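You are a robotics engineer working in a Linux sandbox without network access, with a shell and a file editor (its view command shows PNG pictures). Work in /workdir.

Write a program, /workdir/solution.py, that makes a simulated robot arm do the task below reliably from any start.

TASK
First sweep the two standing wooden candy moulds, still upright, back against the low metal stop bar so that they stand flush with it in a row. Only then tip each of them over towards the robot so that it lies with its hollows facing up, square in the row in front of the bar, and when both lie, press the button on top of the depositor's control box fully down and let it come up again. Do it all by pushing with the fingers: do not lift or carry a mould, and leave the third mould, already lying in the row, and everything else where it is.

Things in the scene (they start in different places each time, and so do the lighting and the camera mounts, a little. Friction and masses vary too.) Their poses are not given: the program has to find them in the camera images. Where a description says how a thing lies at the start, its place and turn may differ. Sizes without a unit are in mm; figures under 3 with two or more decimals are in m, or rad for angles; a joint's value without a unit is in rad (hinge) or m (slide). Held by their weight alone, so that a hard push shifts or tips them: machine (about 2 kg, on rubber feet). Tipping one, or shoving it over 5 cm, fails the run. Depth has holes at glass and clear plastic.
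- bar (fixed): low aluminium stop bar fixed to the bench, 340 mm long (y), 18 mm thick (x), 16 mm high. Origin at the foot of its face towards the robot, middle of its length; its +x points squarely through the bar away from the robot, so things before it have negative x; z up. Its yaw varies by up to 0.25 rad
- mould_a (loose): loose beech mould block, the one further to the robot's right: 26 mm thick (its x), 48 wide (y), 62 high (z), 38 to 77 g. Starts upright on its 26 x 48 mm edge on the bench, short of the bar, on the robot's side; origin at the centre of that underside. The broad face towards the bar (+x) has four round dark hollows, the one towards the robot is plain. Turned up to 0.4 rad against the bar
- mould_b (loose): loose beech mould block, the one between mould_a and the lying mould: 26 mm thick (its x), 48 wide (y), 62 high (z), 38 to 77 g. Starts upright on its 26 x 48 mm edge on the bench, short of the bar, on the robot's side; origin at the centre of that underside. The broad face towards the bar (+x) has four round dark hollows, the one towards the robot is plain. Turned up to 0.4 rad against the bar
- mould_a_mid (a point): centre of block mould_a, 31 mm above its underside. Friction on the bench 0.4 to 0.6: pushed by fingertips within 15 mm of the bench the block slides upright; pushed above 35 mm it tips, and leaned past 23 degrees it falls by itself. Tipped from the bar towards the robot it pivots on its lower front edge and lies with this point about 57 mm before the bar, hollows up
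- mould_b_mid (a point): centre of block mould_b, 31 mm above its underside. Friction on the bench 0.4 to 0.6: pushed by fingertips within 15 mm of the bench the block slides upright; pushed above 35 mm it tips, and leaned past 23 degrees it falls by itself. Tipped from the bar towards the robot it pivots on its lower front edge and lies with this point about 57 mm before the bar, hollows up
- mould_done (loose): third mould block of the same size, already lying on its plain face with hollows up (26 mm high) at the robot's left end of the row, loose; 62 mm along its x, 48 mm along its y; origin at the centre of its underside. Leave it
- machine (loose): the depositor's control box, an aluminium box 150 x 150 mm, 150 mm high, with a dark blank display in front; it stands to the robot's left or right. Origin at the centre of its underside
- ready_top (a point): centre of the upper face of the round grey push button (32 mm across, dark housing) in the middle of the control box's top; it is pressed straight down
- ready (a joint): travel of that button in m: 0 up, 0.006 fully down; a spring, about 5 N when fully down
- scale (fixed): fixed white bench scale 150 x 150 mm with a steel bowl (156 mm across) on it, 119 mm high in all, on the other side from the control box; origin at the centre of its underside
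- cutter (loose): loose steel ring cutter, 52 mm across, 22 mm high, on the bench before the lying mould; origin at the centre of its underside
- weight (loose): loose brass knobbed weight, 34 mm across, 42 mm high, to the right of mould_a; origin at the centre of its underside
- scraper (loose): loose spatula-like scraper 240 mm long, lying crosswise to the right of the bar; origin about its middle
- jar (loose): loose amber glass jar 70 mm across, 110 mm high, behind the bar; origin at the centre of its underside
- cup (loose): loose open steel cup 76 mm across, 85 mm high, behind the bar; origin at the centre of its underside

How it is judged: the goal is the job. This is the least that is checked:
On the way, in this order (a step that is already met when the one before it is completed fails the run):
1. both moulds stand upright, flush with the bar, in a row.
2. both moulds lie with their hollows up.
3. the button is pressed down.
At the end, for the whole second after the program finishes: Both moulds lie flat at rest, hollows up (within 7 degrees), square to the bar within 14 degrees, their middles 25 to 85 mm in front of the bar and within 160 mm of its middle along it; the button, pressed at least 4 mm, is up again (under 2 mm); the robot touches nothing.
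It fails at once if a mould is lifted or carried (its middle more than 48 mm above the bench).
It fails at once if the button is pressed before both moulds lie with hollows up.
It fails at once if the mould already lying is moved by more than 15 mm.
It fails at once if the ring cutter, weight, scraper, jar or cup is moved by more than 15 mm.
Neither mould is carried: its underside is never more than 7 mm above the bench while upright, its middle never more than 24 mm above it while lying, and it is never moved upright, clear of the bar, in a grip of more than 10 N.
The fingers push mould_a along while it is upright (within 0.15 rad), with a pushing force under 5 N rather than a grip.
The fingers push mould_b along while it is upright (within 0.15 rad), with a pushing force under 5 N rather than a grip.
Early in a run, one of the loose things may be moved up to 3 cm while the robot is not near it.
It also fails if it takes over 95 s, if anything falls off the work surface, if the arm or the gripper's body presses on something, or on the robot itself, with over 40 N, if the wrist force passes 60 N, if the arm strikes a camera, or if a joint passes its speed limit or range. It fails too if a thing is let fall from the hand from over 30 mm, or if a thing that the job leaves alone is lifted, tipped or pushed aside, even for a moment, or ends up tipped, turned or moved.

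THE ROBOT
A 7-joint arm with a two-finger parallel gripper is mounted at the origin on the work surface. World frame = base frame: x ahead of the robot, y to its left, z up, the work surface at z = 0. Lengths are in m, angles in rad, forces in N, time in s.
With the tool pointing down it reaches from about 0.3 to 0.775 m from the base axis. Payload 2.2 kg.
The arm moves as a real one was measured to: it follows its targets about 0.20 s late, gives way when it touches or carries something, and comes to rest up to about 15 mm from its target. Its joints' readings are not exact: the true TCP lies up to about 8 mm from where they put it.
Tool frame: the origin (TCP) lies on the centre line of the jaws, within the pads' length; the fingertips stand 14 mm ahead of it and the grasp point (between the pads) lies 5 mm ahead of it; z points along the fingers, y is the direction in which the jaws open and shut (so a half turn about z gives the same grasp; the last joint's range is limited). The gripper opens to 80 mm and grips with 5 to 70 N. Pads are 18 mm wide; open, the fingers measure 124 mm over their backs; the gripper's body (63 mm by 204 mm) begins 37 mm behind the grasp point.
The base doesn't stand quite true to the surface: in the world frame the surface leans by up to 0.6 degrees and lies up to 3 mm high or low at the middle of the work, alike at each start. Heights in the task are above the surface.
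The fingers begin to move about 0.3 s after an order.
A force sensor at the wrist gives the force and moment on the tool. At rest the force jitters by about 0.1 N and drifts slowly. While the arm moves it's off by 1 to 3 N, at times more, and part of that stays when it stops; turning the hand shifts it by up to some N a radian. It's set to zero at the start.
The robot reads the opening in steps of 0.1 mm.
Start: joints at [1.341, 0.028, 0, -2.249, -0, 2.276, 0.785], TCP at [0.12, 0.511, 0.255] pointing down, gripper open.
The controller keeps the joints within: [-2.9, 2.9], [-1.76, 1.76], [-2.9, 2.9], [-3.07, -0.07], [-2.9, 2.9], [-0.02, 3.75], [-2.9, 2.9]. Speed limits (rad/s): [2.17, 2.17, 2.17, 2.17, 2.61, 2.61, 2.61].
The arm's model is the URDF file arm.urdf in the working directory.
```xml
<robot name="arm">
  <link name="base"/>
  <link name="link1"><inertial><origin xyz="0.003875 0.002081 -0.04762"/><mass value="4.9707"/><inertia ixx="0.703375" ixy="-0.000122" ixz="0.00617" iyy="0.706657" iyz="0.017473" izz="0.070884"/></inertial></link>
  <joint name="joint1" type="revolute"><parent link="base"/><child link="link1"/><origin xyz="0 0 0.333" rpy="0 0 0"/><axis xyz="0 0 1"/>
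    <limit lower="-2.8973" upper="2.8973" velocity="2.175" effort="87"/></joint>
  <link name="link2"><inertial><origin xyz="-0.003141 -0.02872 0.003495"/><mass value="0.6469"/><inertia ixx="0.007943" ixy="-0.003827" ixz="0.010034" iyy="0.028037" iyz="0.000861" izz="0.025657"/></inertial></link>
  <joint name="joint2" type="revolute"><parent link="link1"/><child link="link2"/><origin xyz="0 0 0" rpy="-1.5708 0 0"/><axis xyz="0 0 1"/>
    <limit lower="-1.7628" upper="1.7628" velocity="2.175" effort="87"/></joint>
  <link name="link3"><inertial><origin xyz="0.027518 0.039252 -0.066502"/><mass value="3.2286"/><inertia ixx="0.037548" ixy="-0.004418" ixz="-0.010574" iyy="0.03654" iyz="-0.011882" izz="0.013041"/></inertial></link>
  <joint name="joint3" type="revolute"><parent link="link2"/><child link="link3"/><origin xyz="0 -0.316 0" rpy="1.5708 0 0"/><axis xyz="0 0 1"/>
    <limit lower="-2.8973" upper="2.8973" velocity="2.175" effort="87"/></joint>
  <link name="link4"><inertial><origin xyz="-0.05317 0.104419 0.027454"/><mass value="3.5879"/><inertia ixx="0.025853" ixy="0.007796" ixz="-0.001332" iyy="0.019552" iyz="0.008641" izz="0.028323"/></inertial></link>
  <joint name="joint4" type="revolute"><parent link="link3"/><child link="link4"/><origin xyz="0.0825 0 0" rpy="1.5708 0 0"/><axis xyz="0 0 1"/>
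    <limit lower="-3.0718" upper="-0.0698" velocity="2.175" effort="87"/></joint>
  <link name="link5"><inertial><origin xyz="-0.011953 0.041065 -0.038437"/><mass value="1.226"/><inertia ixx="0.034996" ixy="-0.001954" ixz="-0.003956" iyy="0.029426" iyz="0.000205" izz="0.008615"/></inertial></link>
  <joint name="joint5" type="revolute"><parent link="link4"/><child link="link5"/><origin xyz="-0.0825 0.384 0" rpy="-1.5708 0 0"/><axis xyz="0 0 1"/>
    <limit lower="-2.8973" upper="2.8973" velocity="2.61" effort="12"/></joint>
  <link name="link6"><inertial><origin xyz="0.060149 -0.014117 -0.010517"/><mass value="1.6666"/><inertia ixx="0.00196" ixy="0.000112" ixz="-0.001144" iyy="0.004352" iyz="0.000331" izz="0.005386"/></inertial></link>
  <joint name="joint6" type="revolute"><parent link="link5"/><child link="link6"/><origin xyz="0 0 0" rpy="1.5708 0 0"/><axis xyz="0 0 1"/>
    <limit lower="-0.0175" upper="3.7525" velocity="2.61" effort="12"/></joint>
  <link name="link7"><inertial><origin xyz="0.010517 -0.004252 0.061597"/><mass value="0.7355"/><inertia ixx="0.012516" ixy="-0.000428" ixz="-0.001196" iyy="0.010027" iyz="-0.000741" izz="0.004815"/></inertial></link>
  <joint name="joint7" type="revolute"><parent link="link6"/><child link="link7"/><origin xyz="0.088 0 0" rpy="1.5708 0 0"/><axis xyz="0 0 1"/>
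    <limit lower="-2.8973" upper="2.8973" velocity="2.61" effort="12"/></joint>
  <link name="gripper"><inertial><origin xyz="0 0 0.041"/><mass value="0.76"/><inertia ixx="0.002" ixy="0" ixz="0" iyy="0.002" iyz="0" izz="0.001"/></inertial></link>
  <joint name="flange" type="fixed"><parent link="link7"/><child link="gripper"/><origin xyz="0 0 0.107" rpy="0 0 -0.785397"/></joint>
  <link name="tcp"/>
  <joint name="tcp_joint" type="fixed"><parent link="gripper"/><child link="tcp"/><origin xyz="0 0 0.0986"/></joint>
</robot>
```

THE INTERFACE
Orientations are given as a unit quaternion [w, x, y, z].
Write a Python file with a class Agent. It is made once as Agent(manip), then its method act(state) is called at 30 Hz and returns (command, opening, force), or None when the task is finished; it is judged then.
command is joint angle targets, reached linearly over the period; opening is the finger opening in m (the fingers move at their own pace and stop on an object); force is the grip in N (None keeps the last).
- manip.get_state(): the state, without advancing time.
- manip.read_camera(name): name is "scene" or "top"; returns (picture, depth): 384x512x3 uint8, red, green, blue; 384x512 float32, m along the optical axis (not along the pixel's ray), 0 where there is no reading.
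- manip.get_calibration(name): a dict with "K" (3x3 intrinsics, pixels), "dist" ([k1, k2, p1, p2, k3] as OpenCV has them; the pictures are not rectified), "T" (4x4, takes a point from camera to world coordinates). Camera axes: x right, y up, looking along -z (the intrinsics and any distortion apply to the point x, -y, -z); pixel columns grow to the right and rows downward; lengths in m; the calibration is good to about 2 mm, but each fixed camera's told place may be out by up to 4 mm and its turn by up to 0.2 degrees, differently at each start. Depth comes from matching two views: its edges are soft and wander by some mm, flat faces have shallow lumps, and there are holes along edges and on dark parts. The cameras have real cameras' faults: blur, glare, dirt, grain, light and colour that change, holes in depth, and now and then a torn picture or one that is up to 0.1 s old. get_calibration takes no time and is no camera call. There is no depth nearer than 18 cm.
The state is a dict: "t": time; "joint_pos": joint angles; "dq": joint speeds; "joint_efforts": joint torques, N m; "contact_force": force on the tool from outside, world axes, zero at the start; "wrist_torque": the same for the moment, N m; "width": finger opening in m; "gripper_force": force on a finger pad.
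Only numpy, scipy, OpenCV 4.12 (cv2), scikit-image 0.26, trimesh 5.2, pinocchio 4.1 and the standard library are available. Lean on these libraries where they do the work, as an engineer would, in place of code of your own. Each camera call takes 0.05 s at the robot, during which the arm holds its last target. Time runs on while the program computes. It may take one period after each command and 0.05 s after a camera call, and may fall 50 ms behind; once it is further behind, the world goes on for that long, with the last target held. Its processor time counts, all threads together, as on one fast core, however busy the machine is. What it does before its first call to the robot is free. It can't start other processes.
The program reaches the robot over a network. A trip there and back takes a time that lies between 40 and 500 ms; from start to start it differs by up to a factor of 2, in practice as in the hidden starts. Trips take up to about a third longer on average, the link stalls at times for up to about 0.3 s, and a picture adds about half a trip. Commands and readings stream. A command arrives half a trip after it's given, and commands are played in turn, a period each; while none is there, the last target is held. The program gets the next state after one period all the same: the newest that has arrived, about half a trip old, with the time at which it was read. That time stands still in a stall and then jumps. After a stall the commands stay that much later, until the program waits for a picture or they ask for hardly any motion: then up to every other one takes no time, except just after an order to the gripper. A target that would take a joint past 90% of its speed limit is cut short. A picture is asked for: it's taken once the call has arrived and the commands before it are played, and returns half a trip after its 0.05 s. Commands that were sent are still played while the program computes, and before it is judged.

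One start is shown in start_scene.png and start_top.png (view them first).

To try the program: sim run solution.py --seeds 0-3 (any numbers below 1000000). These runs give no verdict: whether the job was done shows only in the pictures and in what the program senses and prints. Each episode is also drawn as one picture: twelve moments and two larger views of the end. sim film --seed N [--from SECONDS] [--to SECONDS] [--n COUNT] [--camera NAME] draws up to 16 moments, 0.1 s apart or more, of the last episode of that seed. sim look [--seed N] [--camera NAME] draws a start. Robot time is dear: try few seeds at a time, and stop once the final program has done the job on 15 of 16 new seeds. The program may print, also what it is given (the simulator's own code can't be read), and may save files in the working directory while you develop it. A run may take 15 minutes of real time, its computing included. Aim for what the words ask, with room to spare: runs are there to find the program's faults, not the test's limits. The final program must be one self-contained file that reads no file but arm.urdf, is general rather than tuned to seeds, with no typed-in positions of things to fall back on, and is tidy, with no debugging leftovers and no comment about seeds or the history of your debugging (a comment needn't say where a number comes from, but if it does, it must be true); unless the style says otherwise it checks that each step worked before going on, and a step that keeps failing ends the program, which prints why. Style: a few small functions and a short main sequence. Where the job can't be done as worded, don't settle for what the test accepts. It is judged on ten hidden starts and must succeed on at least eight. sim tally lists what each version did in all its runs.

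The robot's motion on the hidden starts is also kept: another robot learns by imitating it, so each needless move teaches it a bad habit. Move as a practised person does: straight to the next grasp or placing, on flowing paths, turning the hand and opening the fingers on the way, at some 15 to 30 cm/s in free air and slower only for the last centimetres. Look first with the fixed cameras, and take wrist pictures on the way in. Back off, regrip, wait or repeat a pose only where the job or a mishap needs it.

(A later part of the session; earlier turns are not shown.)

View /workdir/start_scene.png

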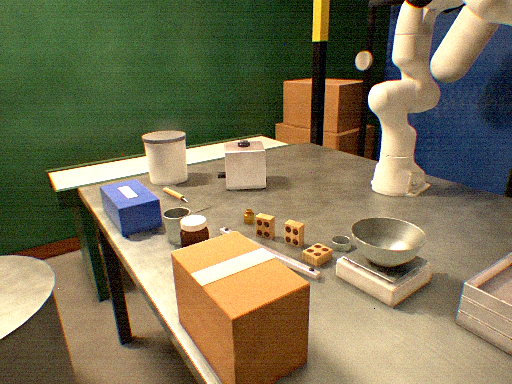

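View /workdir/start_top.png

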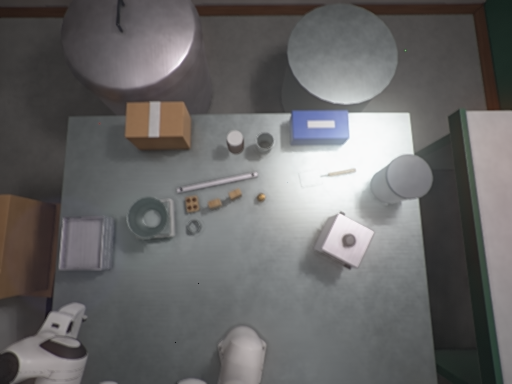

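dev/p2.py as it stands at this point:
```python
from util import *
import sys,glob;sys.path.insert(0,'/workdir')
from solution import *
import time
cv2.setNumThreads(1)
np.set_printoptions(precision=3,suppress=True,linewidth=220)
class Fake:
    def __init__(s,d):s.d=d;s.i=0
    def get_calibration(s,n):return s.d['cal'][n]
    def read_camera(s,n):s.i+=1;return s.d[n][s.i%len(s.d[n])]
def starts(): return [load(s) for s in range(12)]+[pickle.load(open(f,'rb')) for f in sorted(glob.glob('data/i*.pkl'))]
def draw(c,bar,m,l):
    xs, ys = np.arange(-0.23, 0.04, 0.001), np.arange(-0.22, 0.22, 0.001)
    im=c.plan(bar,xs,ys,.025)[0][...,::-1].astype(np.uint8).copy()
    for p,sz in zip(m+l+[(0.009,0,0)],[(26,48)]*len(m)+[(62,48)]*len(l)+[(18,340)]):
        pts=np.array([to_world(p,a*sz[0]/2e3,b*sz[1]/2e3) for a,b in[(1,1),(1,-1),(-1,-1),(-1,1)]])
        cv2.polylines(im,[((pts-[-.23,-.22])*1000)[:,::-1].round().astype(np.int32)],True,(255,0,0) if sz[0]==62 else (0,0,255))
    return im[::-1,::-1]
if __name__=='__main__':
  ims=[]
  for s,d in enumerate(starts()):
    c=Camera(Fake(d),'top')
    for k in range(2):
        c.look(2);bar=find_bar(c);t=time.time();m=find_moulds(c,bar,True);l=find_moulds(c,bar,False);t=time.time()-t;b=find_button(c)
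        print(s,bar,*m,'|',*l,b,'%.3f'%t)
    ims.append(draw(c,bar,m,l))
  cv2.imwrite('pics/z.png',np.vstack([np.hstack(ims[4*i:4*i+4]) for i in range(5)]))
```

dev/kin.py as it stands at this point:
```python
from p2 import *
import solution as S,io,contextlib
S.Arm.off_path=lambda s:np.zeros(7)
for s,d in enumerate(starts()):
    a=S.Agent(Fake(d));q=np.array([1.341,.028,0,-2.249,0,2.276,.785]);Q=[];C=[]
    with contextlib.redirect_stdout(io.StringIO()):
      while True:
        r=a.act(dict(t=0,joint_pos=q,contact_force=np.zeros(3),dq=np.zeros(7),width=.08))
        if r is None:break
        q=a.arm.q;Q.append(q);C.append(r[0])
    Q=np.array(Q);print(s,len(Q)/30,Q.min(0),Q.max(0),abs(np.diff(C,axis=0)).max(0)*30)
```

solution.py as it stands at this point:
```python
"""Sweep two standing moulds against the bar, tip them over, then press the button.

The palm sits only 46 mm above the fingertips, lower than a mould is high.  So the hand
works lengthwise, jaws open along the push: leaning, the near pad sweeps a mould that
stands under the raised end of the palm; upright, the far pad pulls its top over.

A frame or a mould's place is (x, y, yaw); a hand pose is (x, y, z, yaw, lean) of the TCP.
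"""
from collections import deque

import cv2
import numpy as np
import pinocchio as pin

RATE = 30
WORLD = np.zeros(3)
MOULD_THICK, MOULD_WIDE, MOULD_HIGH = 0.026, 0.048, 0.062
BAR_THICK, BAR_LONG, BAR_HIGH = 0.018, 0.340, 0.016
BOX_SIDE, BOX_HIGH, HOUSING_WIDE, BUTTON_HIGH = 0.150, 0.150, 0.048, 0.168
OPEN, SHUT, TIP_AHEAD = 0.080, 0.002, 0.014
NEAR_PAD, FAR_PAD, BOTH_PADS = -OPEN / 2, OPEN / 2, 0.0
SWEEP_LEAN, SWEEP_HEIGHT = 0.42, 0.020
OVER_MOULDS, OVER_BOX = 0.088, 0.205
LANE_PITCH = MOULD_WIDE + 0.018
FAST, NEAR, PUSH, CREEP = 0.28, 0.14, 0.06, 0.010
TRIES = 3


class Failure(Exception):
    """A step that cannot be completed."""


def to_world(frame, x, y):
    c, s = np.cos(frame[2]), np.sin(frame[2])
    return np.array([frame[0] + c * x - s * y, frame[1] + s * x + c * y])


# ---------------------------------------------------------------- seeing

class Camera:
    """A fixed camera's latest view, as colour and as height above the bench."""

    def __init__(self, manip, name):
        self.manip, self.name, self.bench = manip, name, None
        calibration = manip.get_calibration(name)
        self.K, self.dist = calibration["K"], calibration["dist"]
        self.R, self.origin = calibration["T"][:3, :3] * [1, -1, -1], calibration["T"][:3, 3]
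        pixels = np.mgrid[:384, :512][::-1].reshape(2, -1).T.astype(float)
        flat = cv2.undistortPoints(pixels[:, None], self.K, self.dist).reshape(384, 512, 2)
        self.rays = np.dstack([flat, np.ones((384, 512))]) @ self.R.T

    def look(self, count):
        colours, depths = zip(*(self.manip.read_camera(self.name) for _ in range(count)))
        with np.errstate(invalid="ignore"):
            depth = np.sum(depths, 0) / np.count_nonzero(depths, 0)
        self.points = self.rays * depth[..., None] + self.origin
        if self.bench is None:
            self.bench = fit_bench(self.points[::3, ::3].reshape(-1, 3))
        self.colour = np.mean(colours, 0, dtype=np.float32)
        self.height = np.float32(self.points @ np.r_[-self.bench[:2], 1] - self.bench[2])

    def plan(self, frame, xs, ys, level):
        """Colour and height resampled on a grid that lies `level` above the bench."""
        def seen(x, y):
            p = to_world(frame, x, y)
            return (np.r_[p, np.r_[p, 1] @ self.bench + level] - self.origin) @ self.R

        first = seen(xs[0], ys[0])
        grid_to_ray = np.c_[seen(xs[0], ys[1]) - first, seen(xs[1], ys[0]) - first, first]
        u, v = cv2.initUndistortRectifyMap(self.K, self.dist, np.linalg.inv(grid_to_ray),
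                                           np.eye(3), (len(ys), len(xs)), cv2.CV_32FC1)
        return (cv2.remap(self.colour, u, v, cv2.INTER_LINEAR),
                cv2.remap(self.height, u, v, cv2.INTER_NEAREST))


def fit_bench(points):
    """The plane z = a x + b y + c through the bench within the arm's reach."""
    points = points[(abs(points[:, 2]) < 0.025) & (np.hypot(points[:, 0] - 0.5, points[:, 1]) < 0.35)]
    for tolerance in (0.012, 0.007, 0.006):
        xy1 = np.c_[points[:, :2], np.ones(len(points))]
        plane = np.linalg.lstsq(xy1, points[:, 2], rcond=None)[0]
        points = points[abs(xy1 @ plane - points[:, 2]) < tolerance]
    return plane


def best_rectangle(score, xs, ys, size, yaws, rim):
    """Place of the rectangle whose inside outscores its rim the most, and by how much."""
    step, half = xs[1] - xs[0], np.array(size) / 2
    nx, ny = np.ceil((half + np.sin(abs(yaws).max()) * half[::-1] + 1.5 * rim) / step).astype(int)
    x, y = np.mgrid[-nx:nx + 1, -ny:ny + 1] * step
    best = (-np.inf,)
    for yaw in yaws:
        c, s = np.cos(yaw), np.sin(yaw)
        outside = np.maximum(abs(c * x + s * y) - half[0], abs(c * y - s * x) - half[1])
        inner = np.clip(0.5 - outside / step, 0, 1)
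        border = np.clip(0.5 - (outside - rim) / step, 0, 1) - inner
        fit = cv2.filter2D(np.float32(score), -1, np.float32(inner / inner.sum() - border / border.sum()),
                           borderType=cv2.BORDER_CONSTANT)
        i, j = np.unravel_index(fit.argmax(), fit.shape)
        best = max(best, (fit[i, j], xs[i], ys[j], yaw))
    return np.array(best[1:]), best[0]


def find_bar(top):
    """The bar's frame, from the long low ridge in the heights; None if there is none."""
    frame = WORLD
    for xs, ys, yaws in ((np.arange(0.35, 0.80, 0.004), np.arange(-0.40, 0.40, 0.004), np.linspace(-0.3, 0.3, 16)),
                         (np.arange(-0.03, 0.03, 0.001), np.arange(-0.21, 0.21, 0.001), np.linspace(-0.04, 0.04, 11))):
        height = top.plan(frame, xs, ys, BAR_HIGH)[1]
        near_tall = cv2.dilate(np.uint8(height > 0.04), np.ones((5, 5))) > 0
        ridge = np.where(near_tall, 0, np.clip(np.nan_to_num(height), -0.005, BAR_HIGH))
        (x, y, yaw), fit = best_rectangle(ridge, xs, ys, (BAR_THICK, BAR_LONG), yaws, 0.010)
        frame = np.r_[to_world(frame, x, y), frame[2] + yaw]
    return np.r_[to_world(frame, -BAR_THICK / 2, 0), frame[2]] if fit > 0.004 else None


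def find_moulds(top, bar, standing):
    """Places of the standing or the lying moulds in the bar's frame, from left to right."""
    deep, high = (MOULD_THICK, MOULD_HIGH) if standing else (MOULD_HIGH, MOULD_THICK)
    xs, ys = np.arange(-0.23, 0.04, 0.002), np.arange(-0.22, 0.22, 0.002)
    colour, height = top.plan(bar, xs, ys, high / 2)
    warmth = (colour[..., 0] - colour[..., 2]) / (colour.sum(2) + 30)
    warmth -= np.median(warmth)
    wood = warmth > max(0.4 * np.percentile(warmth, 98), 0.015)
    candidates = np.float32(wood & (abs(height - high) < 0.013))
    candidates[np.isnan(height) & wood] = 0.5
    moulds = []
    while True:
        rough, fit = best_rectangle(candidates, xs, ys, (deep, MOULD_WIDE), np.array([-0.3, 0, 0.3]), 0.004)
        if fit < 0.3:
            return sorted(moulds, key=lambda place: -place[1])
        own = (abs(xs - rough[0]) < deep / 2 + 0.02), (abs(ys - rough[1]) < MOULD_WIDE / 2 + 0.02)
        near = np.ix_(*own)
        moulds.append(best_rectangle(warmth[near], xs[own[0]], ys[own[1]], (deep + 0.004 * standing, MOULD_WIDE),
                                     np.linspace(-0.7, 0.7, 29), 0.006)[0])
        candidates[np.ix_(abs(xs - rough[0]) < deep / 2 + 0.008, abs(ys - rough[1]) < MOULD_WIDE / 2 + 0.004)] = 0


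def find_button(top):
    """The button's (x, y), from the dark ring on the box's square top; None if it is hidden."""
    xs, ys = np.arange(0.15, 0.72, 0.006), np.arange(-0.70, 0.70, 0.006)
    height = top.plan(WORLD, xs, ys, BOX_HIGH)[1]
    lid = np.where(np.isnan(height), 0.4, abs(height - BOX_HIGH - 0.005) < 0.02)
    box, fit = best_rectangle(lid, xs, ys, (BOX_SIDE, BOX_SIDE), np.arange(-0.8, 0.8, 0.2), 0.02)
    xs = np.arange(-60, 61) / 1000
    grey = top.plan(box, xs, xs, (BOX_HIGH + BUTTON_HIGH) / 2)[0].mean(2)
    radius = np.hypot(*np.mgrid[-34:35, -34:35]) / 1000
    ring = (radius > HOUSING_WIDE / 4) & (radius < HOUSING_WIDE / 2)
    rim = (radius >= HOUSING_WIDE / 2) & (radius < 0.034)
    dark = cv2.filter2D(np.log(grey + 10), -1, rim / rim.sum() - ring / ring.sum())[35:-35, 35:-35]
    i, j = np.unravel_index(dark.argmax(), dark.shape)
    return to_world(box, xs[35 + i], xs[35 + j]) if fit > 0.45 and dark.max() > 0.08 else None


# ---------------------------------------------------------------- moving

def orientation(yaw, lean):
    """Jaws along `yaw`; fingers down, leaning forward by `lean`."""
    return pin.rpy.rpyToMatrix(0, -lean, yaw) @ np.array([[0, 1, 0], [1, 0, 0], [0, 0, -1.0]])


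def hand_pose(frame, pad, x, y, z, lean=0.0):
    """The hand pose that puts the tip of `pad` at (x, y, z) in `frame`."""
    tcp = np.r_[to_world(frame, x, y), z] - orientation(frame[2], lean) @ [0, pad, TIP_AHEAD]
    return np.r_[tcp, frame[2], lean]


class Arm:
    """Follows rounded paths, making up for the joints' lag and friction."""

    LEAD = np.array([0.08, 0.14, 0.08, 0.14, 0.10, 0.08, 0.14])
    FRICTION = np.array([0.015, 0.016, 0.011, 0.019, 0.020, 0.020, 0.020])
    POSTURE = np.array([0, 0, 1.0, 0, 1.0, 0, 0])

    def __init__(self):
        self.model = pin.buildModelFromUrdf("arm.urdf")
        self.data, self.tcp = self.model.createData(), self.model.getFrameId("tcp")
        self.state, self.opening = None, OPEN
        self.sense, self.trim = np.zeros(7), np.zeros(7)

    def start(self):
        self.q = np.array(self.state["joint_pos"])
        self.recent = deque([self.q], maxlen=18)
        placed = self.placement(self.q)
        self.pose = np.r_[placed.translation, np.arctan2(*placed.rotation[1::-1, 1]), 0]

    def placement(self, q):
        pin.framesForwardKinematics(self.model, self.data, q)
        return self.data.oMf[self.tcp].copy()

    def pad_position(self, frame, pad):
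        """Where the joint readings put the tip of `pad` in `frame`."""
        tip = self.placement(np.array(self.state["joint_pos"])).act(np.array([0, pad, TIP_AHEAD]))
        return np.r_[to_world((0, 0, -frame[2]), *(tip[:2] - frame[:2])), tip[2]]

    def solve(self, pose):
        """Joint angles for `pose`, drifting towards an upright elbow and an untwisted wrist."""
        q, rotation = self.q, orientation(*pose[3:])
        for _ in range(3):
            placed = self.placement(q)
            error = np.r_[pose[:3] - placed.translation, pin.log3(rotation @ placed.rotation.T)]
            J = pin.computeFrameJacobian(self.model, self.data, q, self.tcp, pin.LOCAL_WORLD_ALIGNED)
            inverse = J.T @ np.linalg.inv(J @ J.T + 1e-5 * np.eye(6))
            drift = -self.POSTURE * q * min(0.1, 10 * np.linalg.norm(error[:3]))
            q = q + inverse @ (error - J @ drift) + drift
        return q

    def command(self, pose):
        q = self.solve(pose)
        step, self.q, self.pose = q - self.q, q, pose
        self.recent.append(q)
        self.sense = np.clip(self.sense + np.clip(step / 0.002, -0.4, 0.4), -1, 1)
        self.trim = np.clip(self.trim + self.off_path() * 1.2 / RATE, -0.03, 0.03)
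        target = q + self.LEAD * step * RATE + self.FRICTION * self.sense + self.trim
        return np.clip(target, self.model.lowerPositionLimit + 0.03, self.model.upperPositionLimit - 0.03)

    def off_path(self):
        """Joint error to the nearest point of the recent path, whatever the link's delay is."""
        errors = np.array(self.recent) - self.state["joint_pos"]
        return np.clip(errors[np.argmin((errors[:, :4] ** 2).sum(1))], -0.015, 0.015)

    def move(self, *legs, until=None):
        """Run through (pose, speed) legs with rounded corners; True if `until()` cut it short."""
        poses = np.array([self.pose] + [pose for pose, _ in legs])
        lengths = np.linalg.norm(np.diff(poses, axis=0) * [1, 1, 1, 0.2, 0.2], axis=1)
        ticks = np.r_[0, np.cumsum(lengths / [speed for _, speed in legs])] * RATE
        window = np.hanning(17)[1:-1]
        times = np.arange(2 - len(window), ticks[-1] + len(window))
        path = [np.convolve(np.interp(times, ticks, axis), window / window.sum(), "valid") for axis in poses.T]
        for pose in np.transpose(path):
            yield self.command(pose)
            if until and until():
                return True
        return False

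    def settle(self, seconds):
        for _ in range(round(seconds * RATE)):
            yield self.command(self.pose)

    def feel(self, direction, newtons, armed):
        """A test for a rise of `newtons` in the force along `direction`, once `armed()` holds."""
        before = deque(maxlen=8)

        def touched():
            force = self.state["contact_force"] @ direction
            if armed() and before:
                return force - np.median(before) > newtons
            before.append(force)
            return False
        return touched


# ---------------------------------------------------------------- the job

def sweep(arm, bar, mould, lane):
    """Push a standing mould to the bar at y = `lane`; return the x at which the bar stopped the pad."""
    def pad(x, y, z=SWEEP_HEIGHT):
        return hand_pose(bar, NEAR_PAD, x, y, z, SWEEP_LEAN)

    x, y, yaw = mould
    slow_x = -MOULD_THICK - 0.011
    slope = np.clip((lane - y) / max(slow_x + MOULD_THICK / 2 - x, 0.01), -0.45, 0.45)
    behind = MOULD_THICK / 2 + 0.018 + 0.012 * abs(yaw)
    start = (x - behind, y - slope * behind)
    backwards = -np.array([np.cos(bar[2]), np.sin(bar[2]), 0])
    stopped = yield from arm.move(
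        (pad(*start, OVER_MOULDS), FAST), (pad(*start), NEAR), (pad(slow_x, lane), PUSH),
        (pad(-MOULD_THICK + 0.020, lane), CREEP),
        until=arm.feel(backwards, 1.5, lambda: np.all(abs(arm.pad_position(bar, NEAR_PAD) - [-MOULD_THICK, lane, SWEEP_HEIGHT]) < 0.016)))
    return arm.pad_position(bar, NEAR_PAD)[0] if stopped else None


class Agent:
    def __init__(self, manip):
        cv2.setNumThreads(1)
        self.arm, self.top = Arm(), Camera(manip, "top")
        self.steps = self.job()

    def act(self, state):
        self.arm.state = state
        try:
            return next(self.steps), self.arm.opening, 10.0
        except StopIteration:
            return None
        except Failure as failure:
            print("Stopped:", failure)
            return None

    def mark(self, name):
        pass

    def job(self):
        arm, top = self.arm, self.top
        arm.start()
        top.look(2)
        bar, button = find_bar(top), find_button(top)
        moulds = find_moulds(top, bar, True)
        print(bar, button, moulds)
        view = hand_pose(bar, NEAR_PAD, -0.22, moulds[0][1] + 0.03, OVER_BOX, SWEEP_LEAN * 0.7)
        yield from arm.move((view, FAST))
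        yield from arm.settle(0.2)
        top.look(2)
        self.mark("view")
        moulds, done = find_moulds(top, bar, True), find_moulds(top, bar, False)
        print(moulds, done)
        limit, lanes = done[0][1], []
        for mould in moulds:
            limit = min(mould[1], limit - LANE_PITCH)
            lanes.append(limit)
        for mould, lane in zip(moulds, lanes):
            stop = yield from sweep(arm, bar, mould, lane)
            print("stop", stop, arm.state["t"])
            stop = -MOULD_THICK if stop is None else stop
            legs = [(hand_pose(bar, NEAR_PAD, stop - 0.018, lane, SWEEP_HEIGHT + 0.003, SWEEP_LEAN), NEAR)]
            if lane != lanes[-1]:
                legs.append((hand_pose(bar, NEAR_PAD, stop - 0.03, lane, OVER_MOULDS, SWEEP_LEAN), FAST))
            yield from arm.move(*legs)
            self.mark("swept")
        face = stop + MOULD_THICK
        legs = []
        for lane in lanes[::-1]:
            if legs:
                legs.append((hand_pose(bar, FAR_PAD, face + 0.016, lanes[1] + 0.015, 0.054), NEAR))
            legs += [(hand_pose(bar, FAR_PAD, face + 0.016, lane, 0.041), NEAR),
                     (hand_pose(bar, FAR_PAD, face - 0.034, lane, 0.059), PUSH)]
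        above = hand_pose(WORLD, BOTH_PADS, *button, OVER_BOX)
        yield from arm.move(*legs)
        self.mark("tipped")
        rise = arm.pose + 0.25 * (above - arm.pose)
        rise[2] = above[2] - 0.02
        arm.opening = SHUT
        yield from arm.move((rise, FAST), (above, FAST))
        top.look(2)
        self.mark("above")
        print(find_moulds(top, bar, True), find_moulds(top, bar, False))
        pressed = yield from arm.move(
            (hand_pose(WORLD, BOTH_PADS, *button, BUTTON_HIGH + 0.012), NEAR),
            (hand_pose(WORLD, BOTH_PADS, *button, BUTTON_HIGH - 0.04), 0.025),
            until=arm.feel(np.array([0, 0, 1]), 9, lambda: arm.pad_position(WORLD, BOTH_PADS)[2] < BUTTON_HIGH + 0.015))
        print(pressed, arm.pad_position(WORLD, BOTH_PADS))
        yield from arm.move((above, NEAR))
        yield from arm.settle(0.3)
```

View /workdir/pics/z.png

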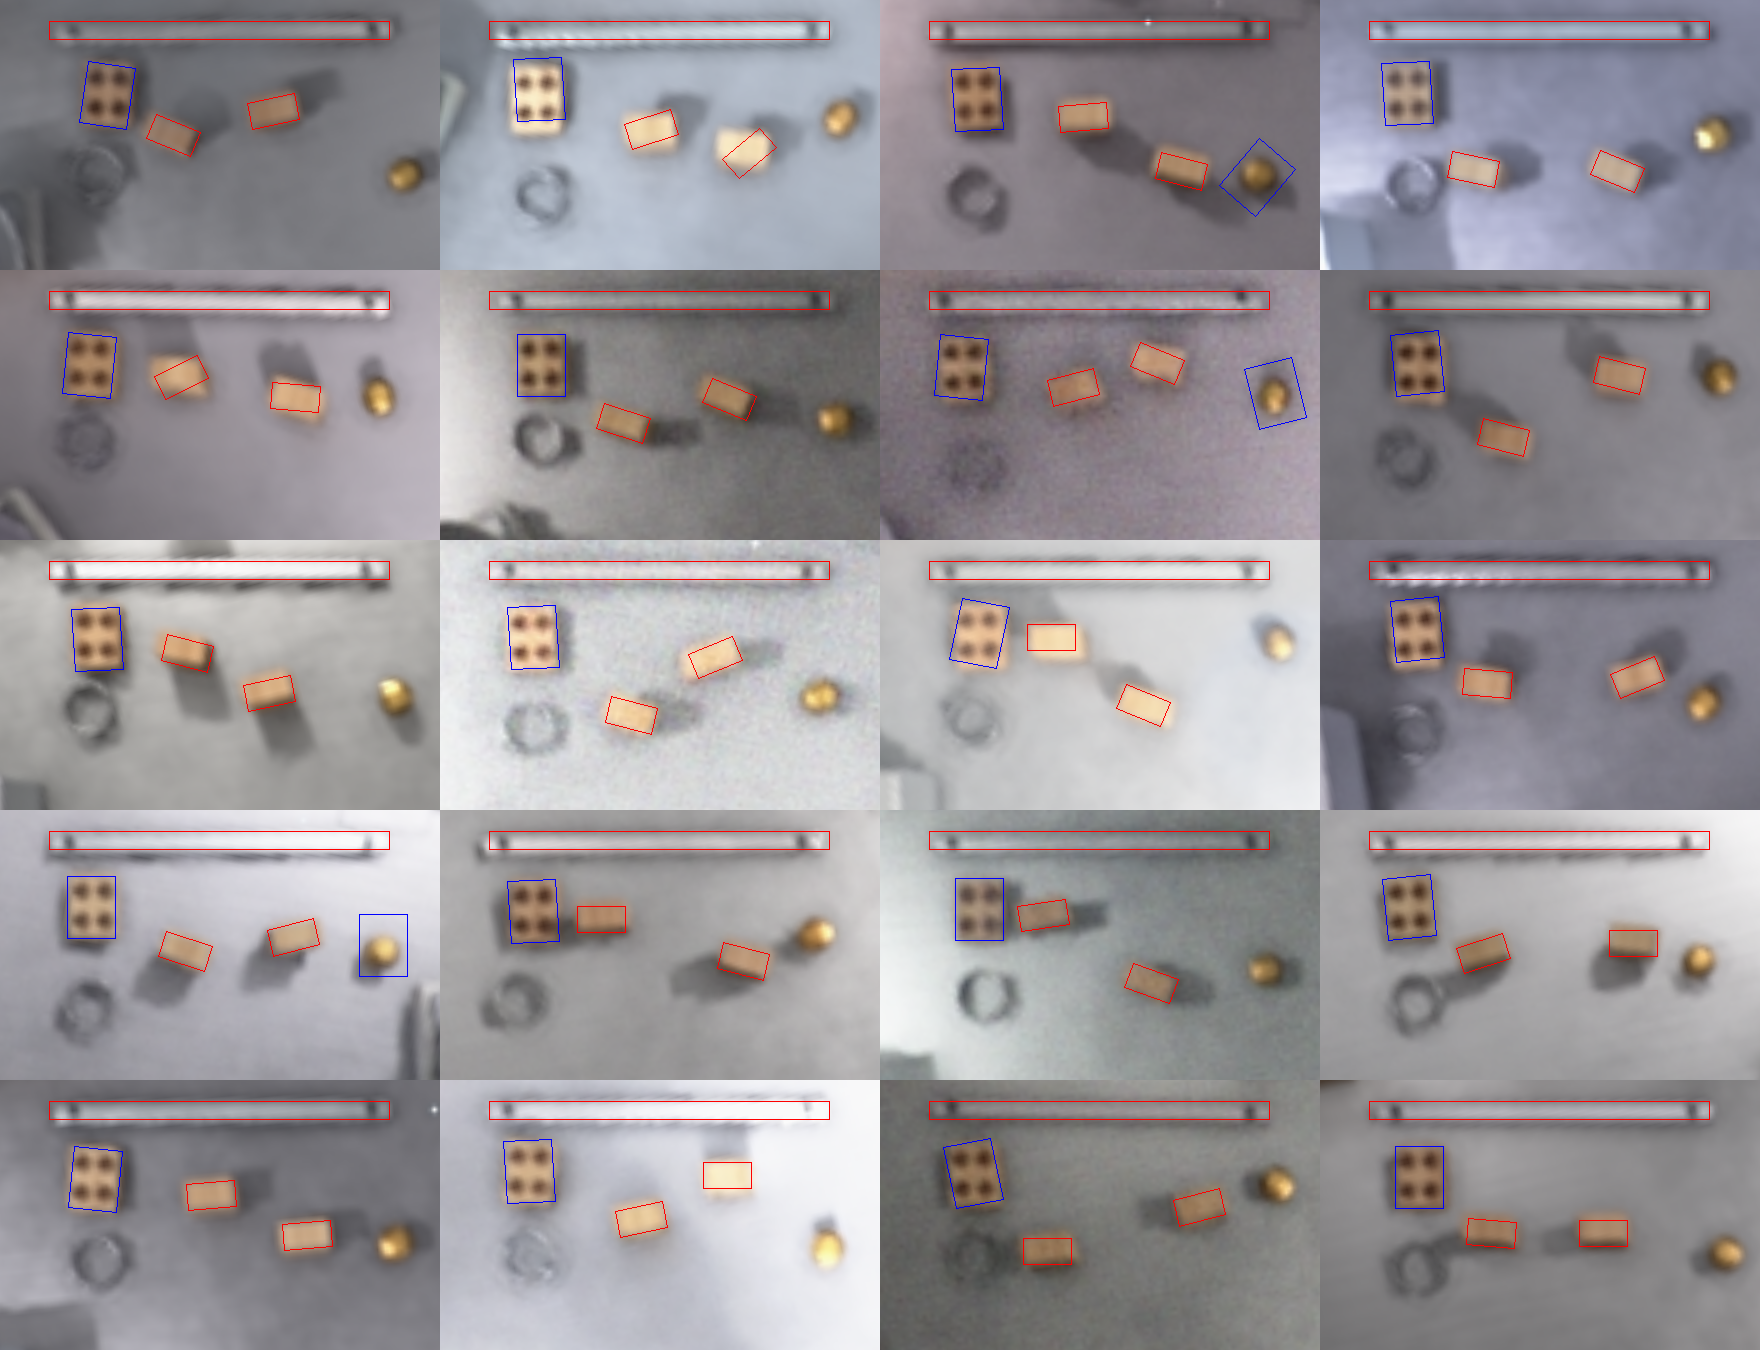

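```bash
cd /workdir; python - <<'E'
s=open('solution.py').read()
a=s.index('    moulds = []\n    while True:');b=s.index('def find_button')
s=s[:a]+'''    moulds = []
    while True:
        (x, y, _), fit = best_rectangle(candidates, xs, ys, (deep, MOULD_WIDE), np.array([-0.3, 0, 0.3]), 0.004)
        if fit < 0.45:
            return sorted(moulds, key=lambda place: -place[1])
        dx, dy = abs(xs - x) - deep / 2, abs(ys - y) - MOULD_WIDE / 2
        full = np.percentile(warmth[np.ix_(dx < -0.003, dy < -0.003)], 30)
        sides = abs(to_world((0, 0, -bar[2]), *(to_world(bar, x, y) - top.origin[:2]))) * high / top.origin[2]
        moulds.append(best_rectangle(np.clip(warmth, 0, full)[np.ix_(dx < 0.025, dy < 0.025)], xs[dx < 0.025], ys[dy < 0.025],
                                     (deep, MOULD_WIDE) + 0.8 * sides, np.linspace(-0.6, 0.6, 25), 0.006)[0])
        candidates[np.ix_(dx < 0.008, dy < 0.004)] = 0


'''+s[b:]
a=s.index('    def solve');b=s.index('    def command')
s=s[:a]+'''    def solve(self, pose):
        """Joint angles for `pose`; near the wrist's singularity the orientation yields a little."""
        q, rotation = self.q, orientation(*pose[3:])
        for _ in range(3):
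            placed = self.placement(q)
            error = np.r_[pose[:3] - placed.translation, pin.log3(rotation @ placed.rotation.T), -q[[2, 4]]]
            J = pin.computeFrameJacobian(self.model, self.data, q, self.tcp, pin.LOCAL_WORLD_ALIGNED)
            J = np.vstack([J, np.eye(7)[[2, 4]]])
            q = q + np.linalg.lstsq(self.WEIGHT[:, None] * J, self.WEIGHT * error, rcond=None)[0]
        return q

'''+s[b:]
s=s.replace("POSTURE = np.array([0, 0, 1.0, 0, 1.0, 0, 0])","WEIGHT = np.array([100, 100, 100, 1, 1, 1, 0.07, 0.12])")
s=s.replace("OVER_BOX, SWEEP_LEAN * 0.7)","OVER_BOX, 0.1)")
open('solution.py','w').write(s)
k=open('dev/kin.py').read()
k=k.replace("Q=[];","Q=[];E=[];").replace("Q.append(q);","Q.append(q);E.append(np.linalg.norm(pin.log3(a.arm.placement(q).rotation@orientation(*a.arm.pose[3:]).T))*np.array([1,a.arm.pose[2]<.06]));").replace("*30)","*30,np.max(E,0))").replace("Q.min(0),Q.max(0)","Q.min(0)[1:],Q.max(0)[2:]").replace("len(Q)/30","len(Q)//30")
open('dev/kin.py','w').write(k)
E
python dev/p2.py | awk 'NR%2'; python dev/kin.py
```

View /workdir/pics/z.png

```text
0 [ 0.578 -0.031 -0.252] [-0.094  0.048 -0.4  ] [-0.07  -0.056  0.2  ] | [-0.054  0.112 -0.1  ] [ 0.42  -0.471] 0.073
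1 [0.659 0.122 0.228] [-0.092  0.014  0.15 ] [-0.112 -0.08   0.1  ] | [-0.052  0.128  0.05 ] [ 0.478 -0.467] 0.072
2 [ 0.628 -0.116  0.028] [-0.078  0.014  0.05 ] [-0.13  -0.082 -0.25 ] | [-0.058  0.122  0.05 ] [0.517 0.356] 0.069
3 [ 0.639  0.136 -0.116] [-0.132  0.06  -0.2  ] [-0.13  -0.078 -0.35 ] | [-0.054  0.132  0.05 ] [0.403 0.399] 0.068
4 [ 0.679  0.077 -0.196] [-0.066  0.038 -0.15 ] [-0.088 -0.078 -0.3  ] | [-0.052  0.13   0.   ] [ 0.446 -0.393] 0.067
5 [ 0.633  0.07  -0.204] [-0.114  0.044 -0.3  ] [-0.09  -0.058 -0.4  ] | [-0.054  0.128  0.05 ] [ 0.426 -0.281] 0.067
6 [ 0.695  0.049 -0.068] [-0.08   0.022  0.2  ] [-0.054 -0.06  -0.05 ] | [-0.056  0.134  0.1  ] [0.408 0.319] 0.070
7 [0.634 0.052 0.14 ] [-0.128  0.036 -0.25 ] [-0.068 -0.078 -0.15 ] | [-0.056  0.122  0.   ] [ 0.397 -0.443] 0.069
8 [ 0.62   0.062 -0.14 ] [-0.074  0.034 -0.25 ] [-0.114 -0.05   0.25 ] | [-0.058  0.124  0.05 ] [0.378 0.352] 0.068
9 [ 0.618 -0.101  0.14 ] [-0.136  0.026 -0.25 ] [-0.082 -0.052  0.35 ] | [-0.06   0.126  0.05 ] [ 0.465 -0.46 ] 0.068
10 [ 0.623  0.045 -0.236] [-0.062  0.042 -0.05 ] [-0.128 -0.048 -0.35 ] | [-0.056  0.12   0.   ] [0.415 0.339] 0.072
11 [ 0.61   0.035 -0.172] [-0.104  0.052 -0.15 ] [-0.098 -0.1    0.4  ] | [-0.054  0.122  0.05 ] [0.44  0.317] 0.072
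12 [ 0.601 -0.115  0.164] [-0.102  0.034 -0.35 ] [-0.086 -0.076  0.25 ] | [-0.06   0.128  0.05 ] [0.441 0.358] 0.073
13 [ 0.59  -0.019 -0.172] [-0.068  0.054  0.05 ] [-0.112 -0.09  -0.25 ] | [-0.06   0.122  0.   ] [ 0.399 -0.462] 0.085
14 [ 0.616  0.05  -0.124] [-0.064  0.054  0.15 ] [-0.132 -0.052 -0.35 ] | [-0.058  0.12  -0.05 ] [0.375 0.381] 0.070
15 [ 0.588 -0.019 -0.228] [-0.104  0.052  0.3  ] [-0.094 -0.098 -0.1  ] | [-0.056  0.128  0.05 ] [0.423 0.369] 0.070
16 [ 0.66   0.054 -0.076] [-0.076  0.006  0.1  ] [-0.118 -0.088  0.2  ] | [-0.058  0.124 -0.1  ] [0.383 0.345] 0.072
17 [ 0.612 -0.01  -0.196] [-0.1    0.018  0.15 ] [-0.06 -0.07  0.  ] | [-0.05  0.13 -0.05] [0.485 0.416] 0.071
18 [ 0.658  0.051 -0.068] [-0.134  0.052  0.05 ] [-0.09 -0.1   0.3 ] | [-0.058  0.128  0.   ] [0.377 0.361] 0.069
19 [ 0.703  0.038 -0.22 ] [-0.114  0.052 -0.1  ] [-0.114 -0.062  0.   ] | [-0.058  0.124  0.   ] [0.426 0.356] 0.076
0 26 [-0.331 -0.717 -2.722 -0.383  2.24  -1.628] [ 0.117 -1.872  0.061  3.453  0.785] [13.655  3.464 13.407  1.346 14.712  2.449 13.137] [0.029 0.005]
1 27 [-0.221 -0.001 -2.606 -0.042  2.179 -1.56 ] [ 0.244 -1.705  0.012  3.308  0.785] [1.037 0.944 0.598 0.944 0.321 1.349 0.887] [0.004 0.003]
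2 27 [-0.489 -0.028 -2.848 -0.032  2.245 -1.32 ] [ 0.538 -1.88   0.139  3.321  0.785] [2.284 1.081 2.207 0.848 1.583 1.266 1.281] [0.008 0.005]
3 27 [-0.081 -0.605 -2.606 -0.222  2.277 -0.565] [ 0.022 -1.808  0.051  3.42   0.785] [2.886 1.384 2.981 1.124 2.332 1.476 1.879] [0.01  0.005]
4 26 [-0.116 -0.369 -2.474 -0.13   2.277 -1.508] [ 0.029 -1.714  0.013  3.29   0.785] [0.743 0.833 0.991 1.011 0.638 1.123 0.632] [0.005 0.003]
5 26 [-0.155 -0.606 -2.528 -0.255  2.277 -1.368] [ 0.043 -1.909  0.035  3.367  0.785] [3.67  1.554 3.683 1.022 3.061 1.523 2.653] [0.012 0.005]
6 25 [-0.181 -0.206 -2.551 -0.08   2.277 -0.731] [ 0.039 -1.692  0.001  3.209  0.785] [0.711 0.842 0.695 1.025 0.555 1.191 0.686] [0.003 0.002]
7 27 [-0.295 -0.025 -2.686 -0.037  2.277 -1.625] [ 0.241 -1.948  0.012  3.447  0.785] [1.203 1.024 0.667 0.89  0.663 1.716 0.887] [0.004 0.003]
8 26 [-0.214 -0.464 -2.622 -0.224  2.277 -0.615] [ 0.056 -1.993  0.045  3.443  0.785] [2.609 1.216 2.761 1.07  2.231 1.257 2.022] [0.011 0.004]
9 27 [-0.511 -0.095 -2.868 -0.069  2.203 -1.565] [ 0.721 -1.77   0.352  3.434  0.785] [14.926  2.97  12.513  1.399 12.615  2.705 11.491] [0.03  0.005]
10 26 [-0.188 -0.533 -2.652 -0.22   2.277 -0.536] [ 0.052 -1.965  0.066  3.442  0.785] [1.932 1.096 2.127 1.14  1.586 1.116 1.426] [0.01  0.005]
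11 26 [-0.223 -0.608 -2.639 -0.294  2.277 -0.716] [ 0.058 -2.018  0.041  3.465  0.785] [5.549 1.886 5.399 0.897 5.244 1.728 4.721] [0.017 0.005]
12 27 [-0.564 -0.122 -2.909 -0.059  2.277 -1.487] [ 0.726 -1.953  0.375  3.397  0.785] [12.635  3.051 10.581  1.348 12.551  2.598 11.384] [0.029 0.005]
13 27 [-0.319 -0.462 -2.716 -0.252  2.27  -1.644] [ 0.074 -1.958  0.032  3.517  0.785] [4.547 1.396 4.324 0.872 3.81  1.405 3.388] [0.016 0.004]
14 26 [-0.212 -0.432 -2.696 -0.211  2.277 -0.657] [ 0.055 -1.996  0.055  3.495  0.785] [2.204 1.12  2.378 1.055 1.848 1.153 1.664] [0.01  0.004]
15 26 [-0.302 -0.712 -2.694 -0.371  2.277 -0.755] [ 0.094 -2.114  0.059  3.49   0.785] [10.503  3.087  9.798  1.21  12.419  2.556 11.365] [0.027 0.005]
16 26 [-0.231 -0.241 -2.612 -0.111  2.277 -0.761] [ 0.049 -1.862  0.008  3.391  0.785] [1.044 0.905 1.155 0.99  0.876 1.212 0.847] [0.005 0.002]
17 25 [-0.318 -0.484 -2.706 -0.248  2.228 -0.717] [ 0.061 -1.839  0.041  3.397  0.785] [5.54  1.491 5.272 0.903 4.67  1.664 4.285] [0.018 0.004]
18 27 [-0.182 -0.422 -2.559 -0.173  2.277 -0.797] [ 0.044 -1.833  0.03   3.346  0.785] [2.66  1.166 2.746 0.949 2.259 1.56  1.974] [0.01  0.004]
19 27 [-0.114 -0.401 -2.467 -0.122  2.277 -0.589] [ 0.026 -1.593  0.012  3.282  0.785] [0.969 0.868 1.172 1.149 0.754 1.323 0.578] [0.005 0.004]
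```

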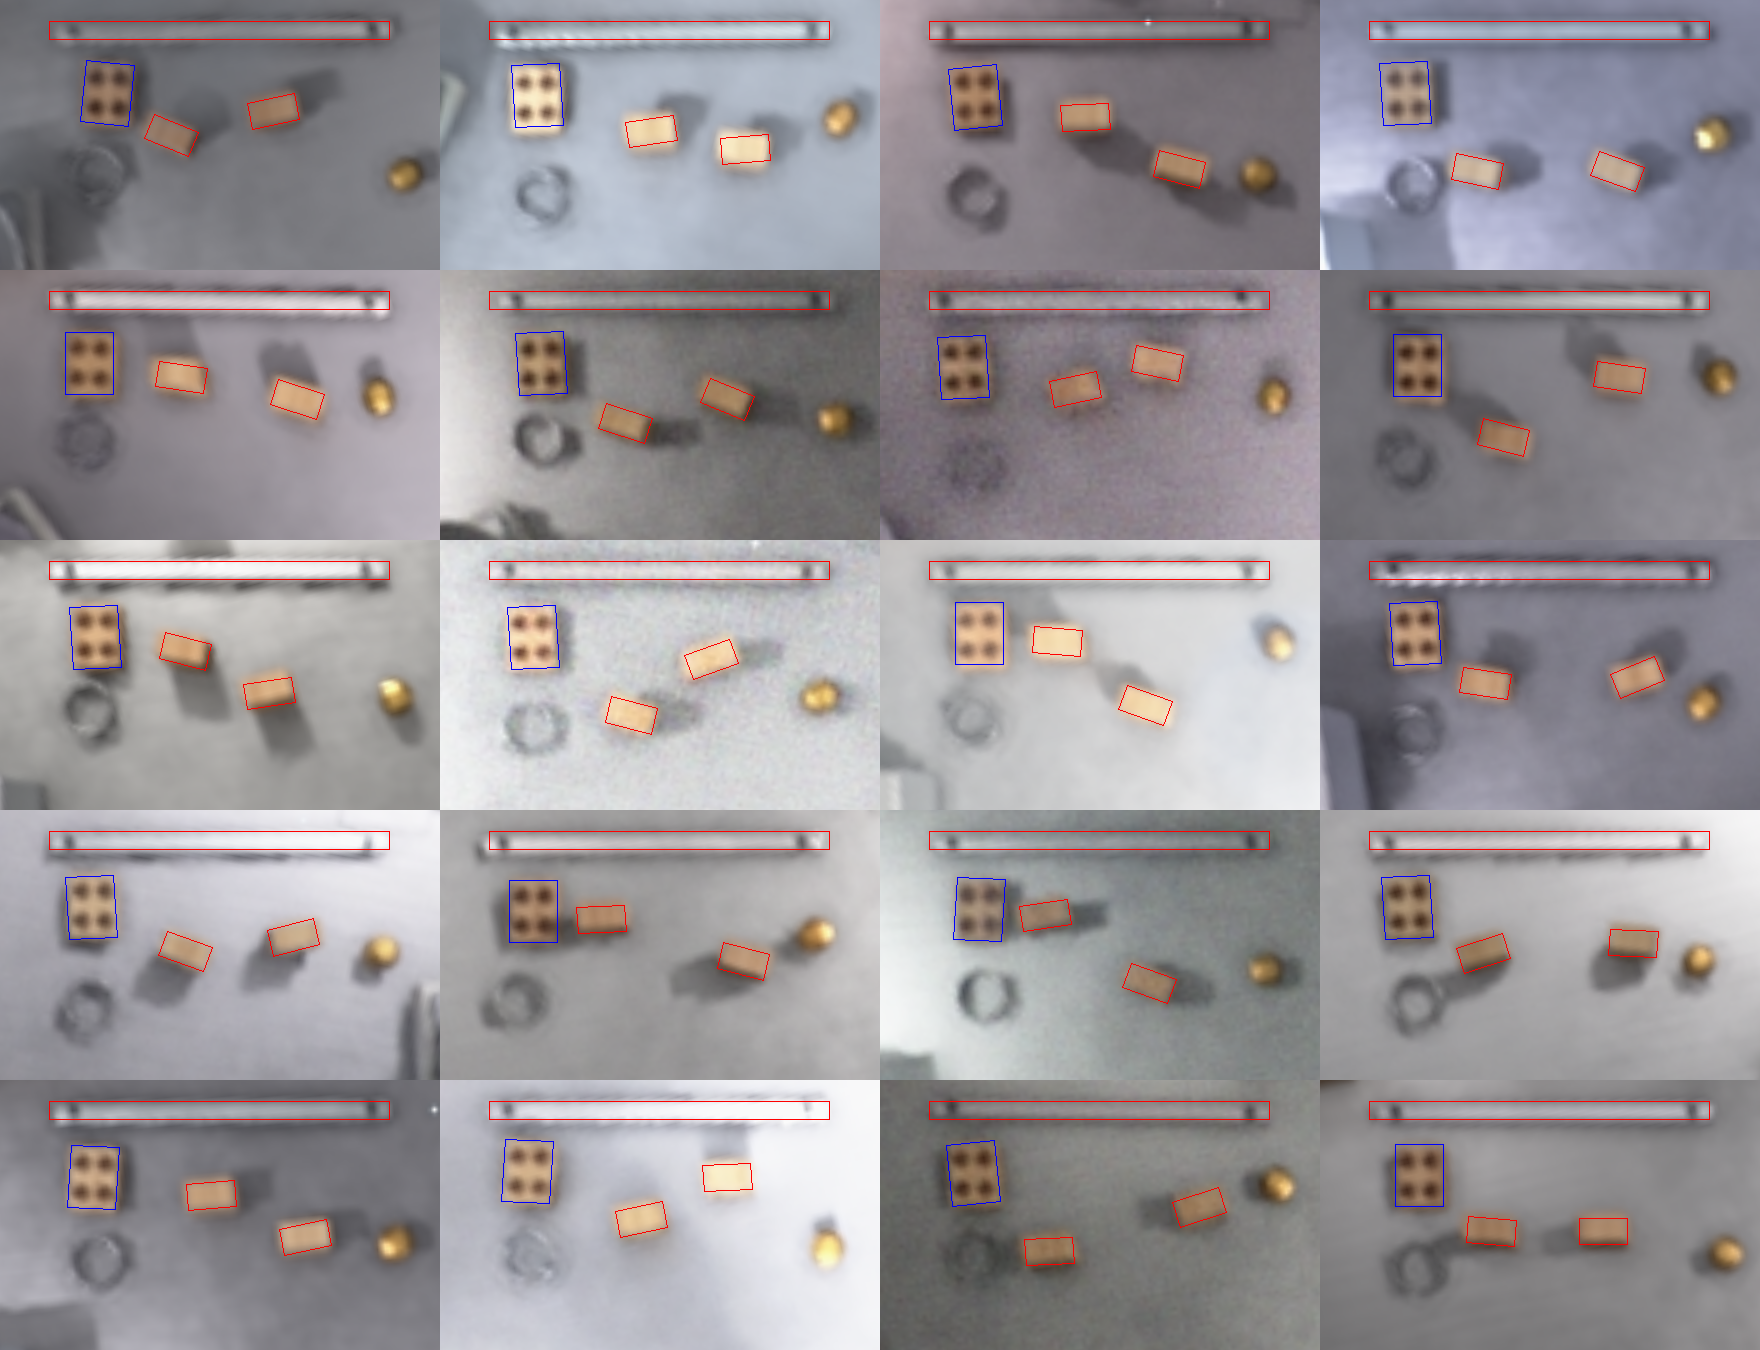

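```bash
cd /workdir; cat > dev/kin2.py <<'E'
from p2 import *
import solution as S,io,contextlib
S.Arm.off_path=lambda s:np.zeros(7)
DS=[starts()[i] for i in(0,9,11,12,15)]
for w in [(.15,.3),(.25,.3),(.25,.6),(.35,.35),(.35,.8),(.2,1.)]:
  S.Arm.WEIGHT=np.array([100,100,100,1,1,1,*w]);out=[]
  for d in DS:
    a=S.Agent(Fake(d));q=np.array([1.341,.028,0,-2.249,0,2.276,.785]);Q=[];C=[];E=[]
    with contextlib.redirect_stdout(io.StringIO()):
      while True:
        r=a.act(dict(t=0,joint_pos=q,contact_force=np.zeros(3),dq=np.zeros(7),width=.08))
        if r is None:break
        q=a.arm.q;Q.append(q);C.append(r[0]);E.append(np.linalg.norm(pin.log3(a.arm.placement(q).rotation@orientation(*a.arm.pose[3:]).T))*np.array([1,a.arm.pose[2]<.055]))
    out.append(np.r_[abs(np.diff(C,axis=0)).max()*30,abs(np.diff(Q,axis=0)).max()*30,abs(np.array(Q))[:,2].max(),np.max(E,0)])
  print(w,*out)
E
python dev/kin2.py
```

```text
(0.15, 0.3) [4.343 3.042 0.45  0.079 0.021] [5.014 3.403 0.449 0.076 0.022] [2.893 2.288 0.466 0.058 0.02 ] [5.038 3.525 0.537 0.078 0.022] [4.05  2.938 0.462 0.076 0.021]
(0.25, 0.3) [2.311 1.462 0.257 0.096 0.044] [2.464 1.588 0.346 0.094 0.046] [1.856 1.347 0.305 0.085 0.046] [2.276 1.607 0.417 0.098 0.052] [2.351 1.489 0.269 0.096 0.045]
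(0.25, 0.6) [1.657 1.424 0.268 0.102 0.048] [1.977 1.583 0.347 0.096 0.05 ] [1.415 1.367 0.306 0.094 0.048] [2.095 1.49  0.422 0.102 0.052] [1.635 1.458 0.278 0.102 0.048]
(0.35, 0.35) [1.675 1.424 0.168 0.108 0.064] [1.768 1.543 0.255 0.106 0.074] [1.471 1.323 0.207 0.105 0.07 ] [1.64  1.347 0.31  0.113 0.086] [1.721 1.445 0.175 0.109 0.066]
(0.35, 0.8) [1.486 1.408 0.185 0.11  0.071] [1.715 1.588 0.255 0.106 0.074] [1.431 1.36  0.214 0.109 0.073] [1.505 1.384 0.31  0.116 0.087] [1.521 1.445 0.192 0.111 0.072]
(0.2, 1.0) [2.675 1.957 0.341 0.102 0.035] [2.878 2.025 0.401 0.093 0.037] [2.048 1.633 0.377 0.093 0.034] [3.143 2.229 0.486 0.1   0.037] [2.566 1.918 0.353 0.102 0.035]
```

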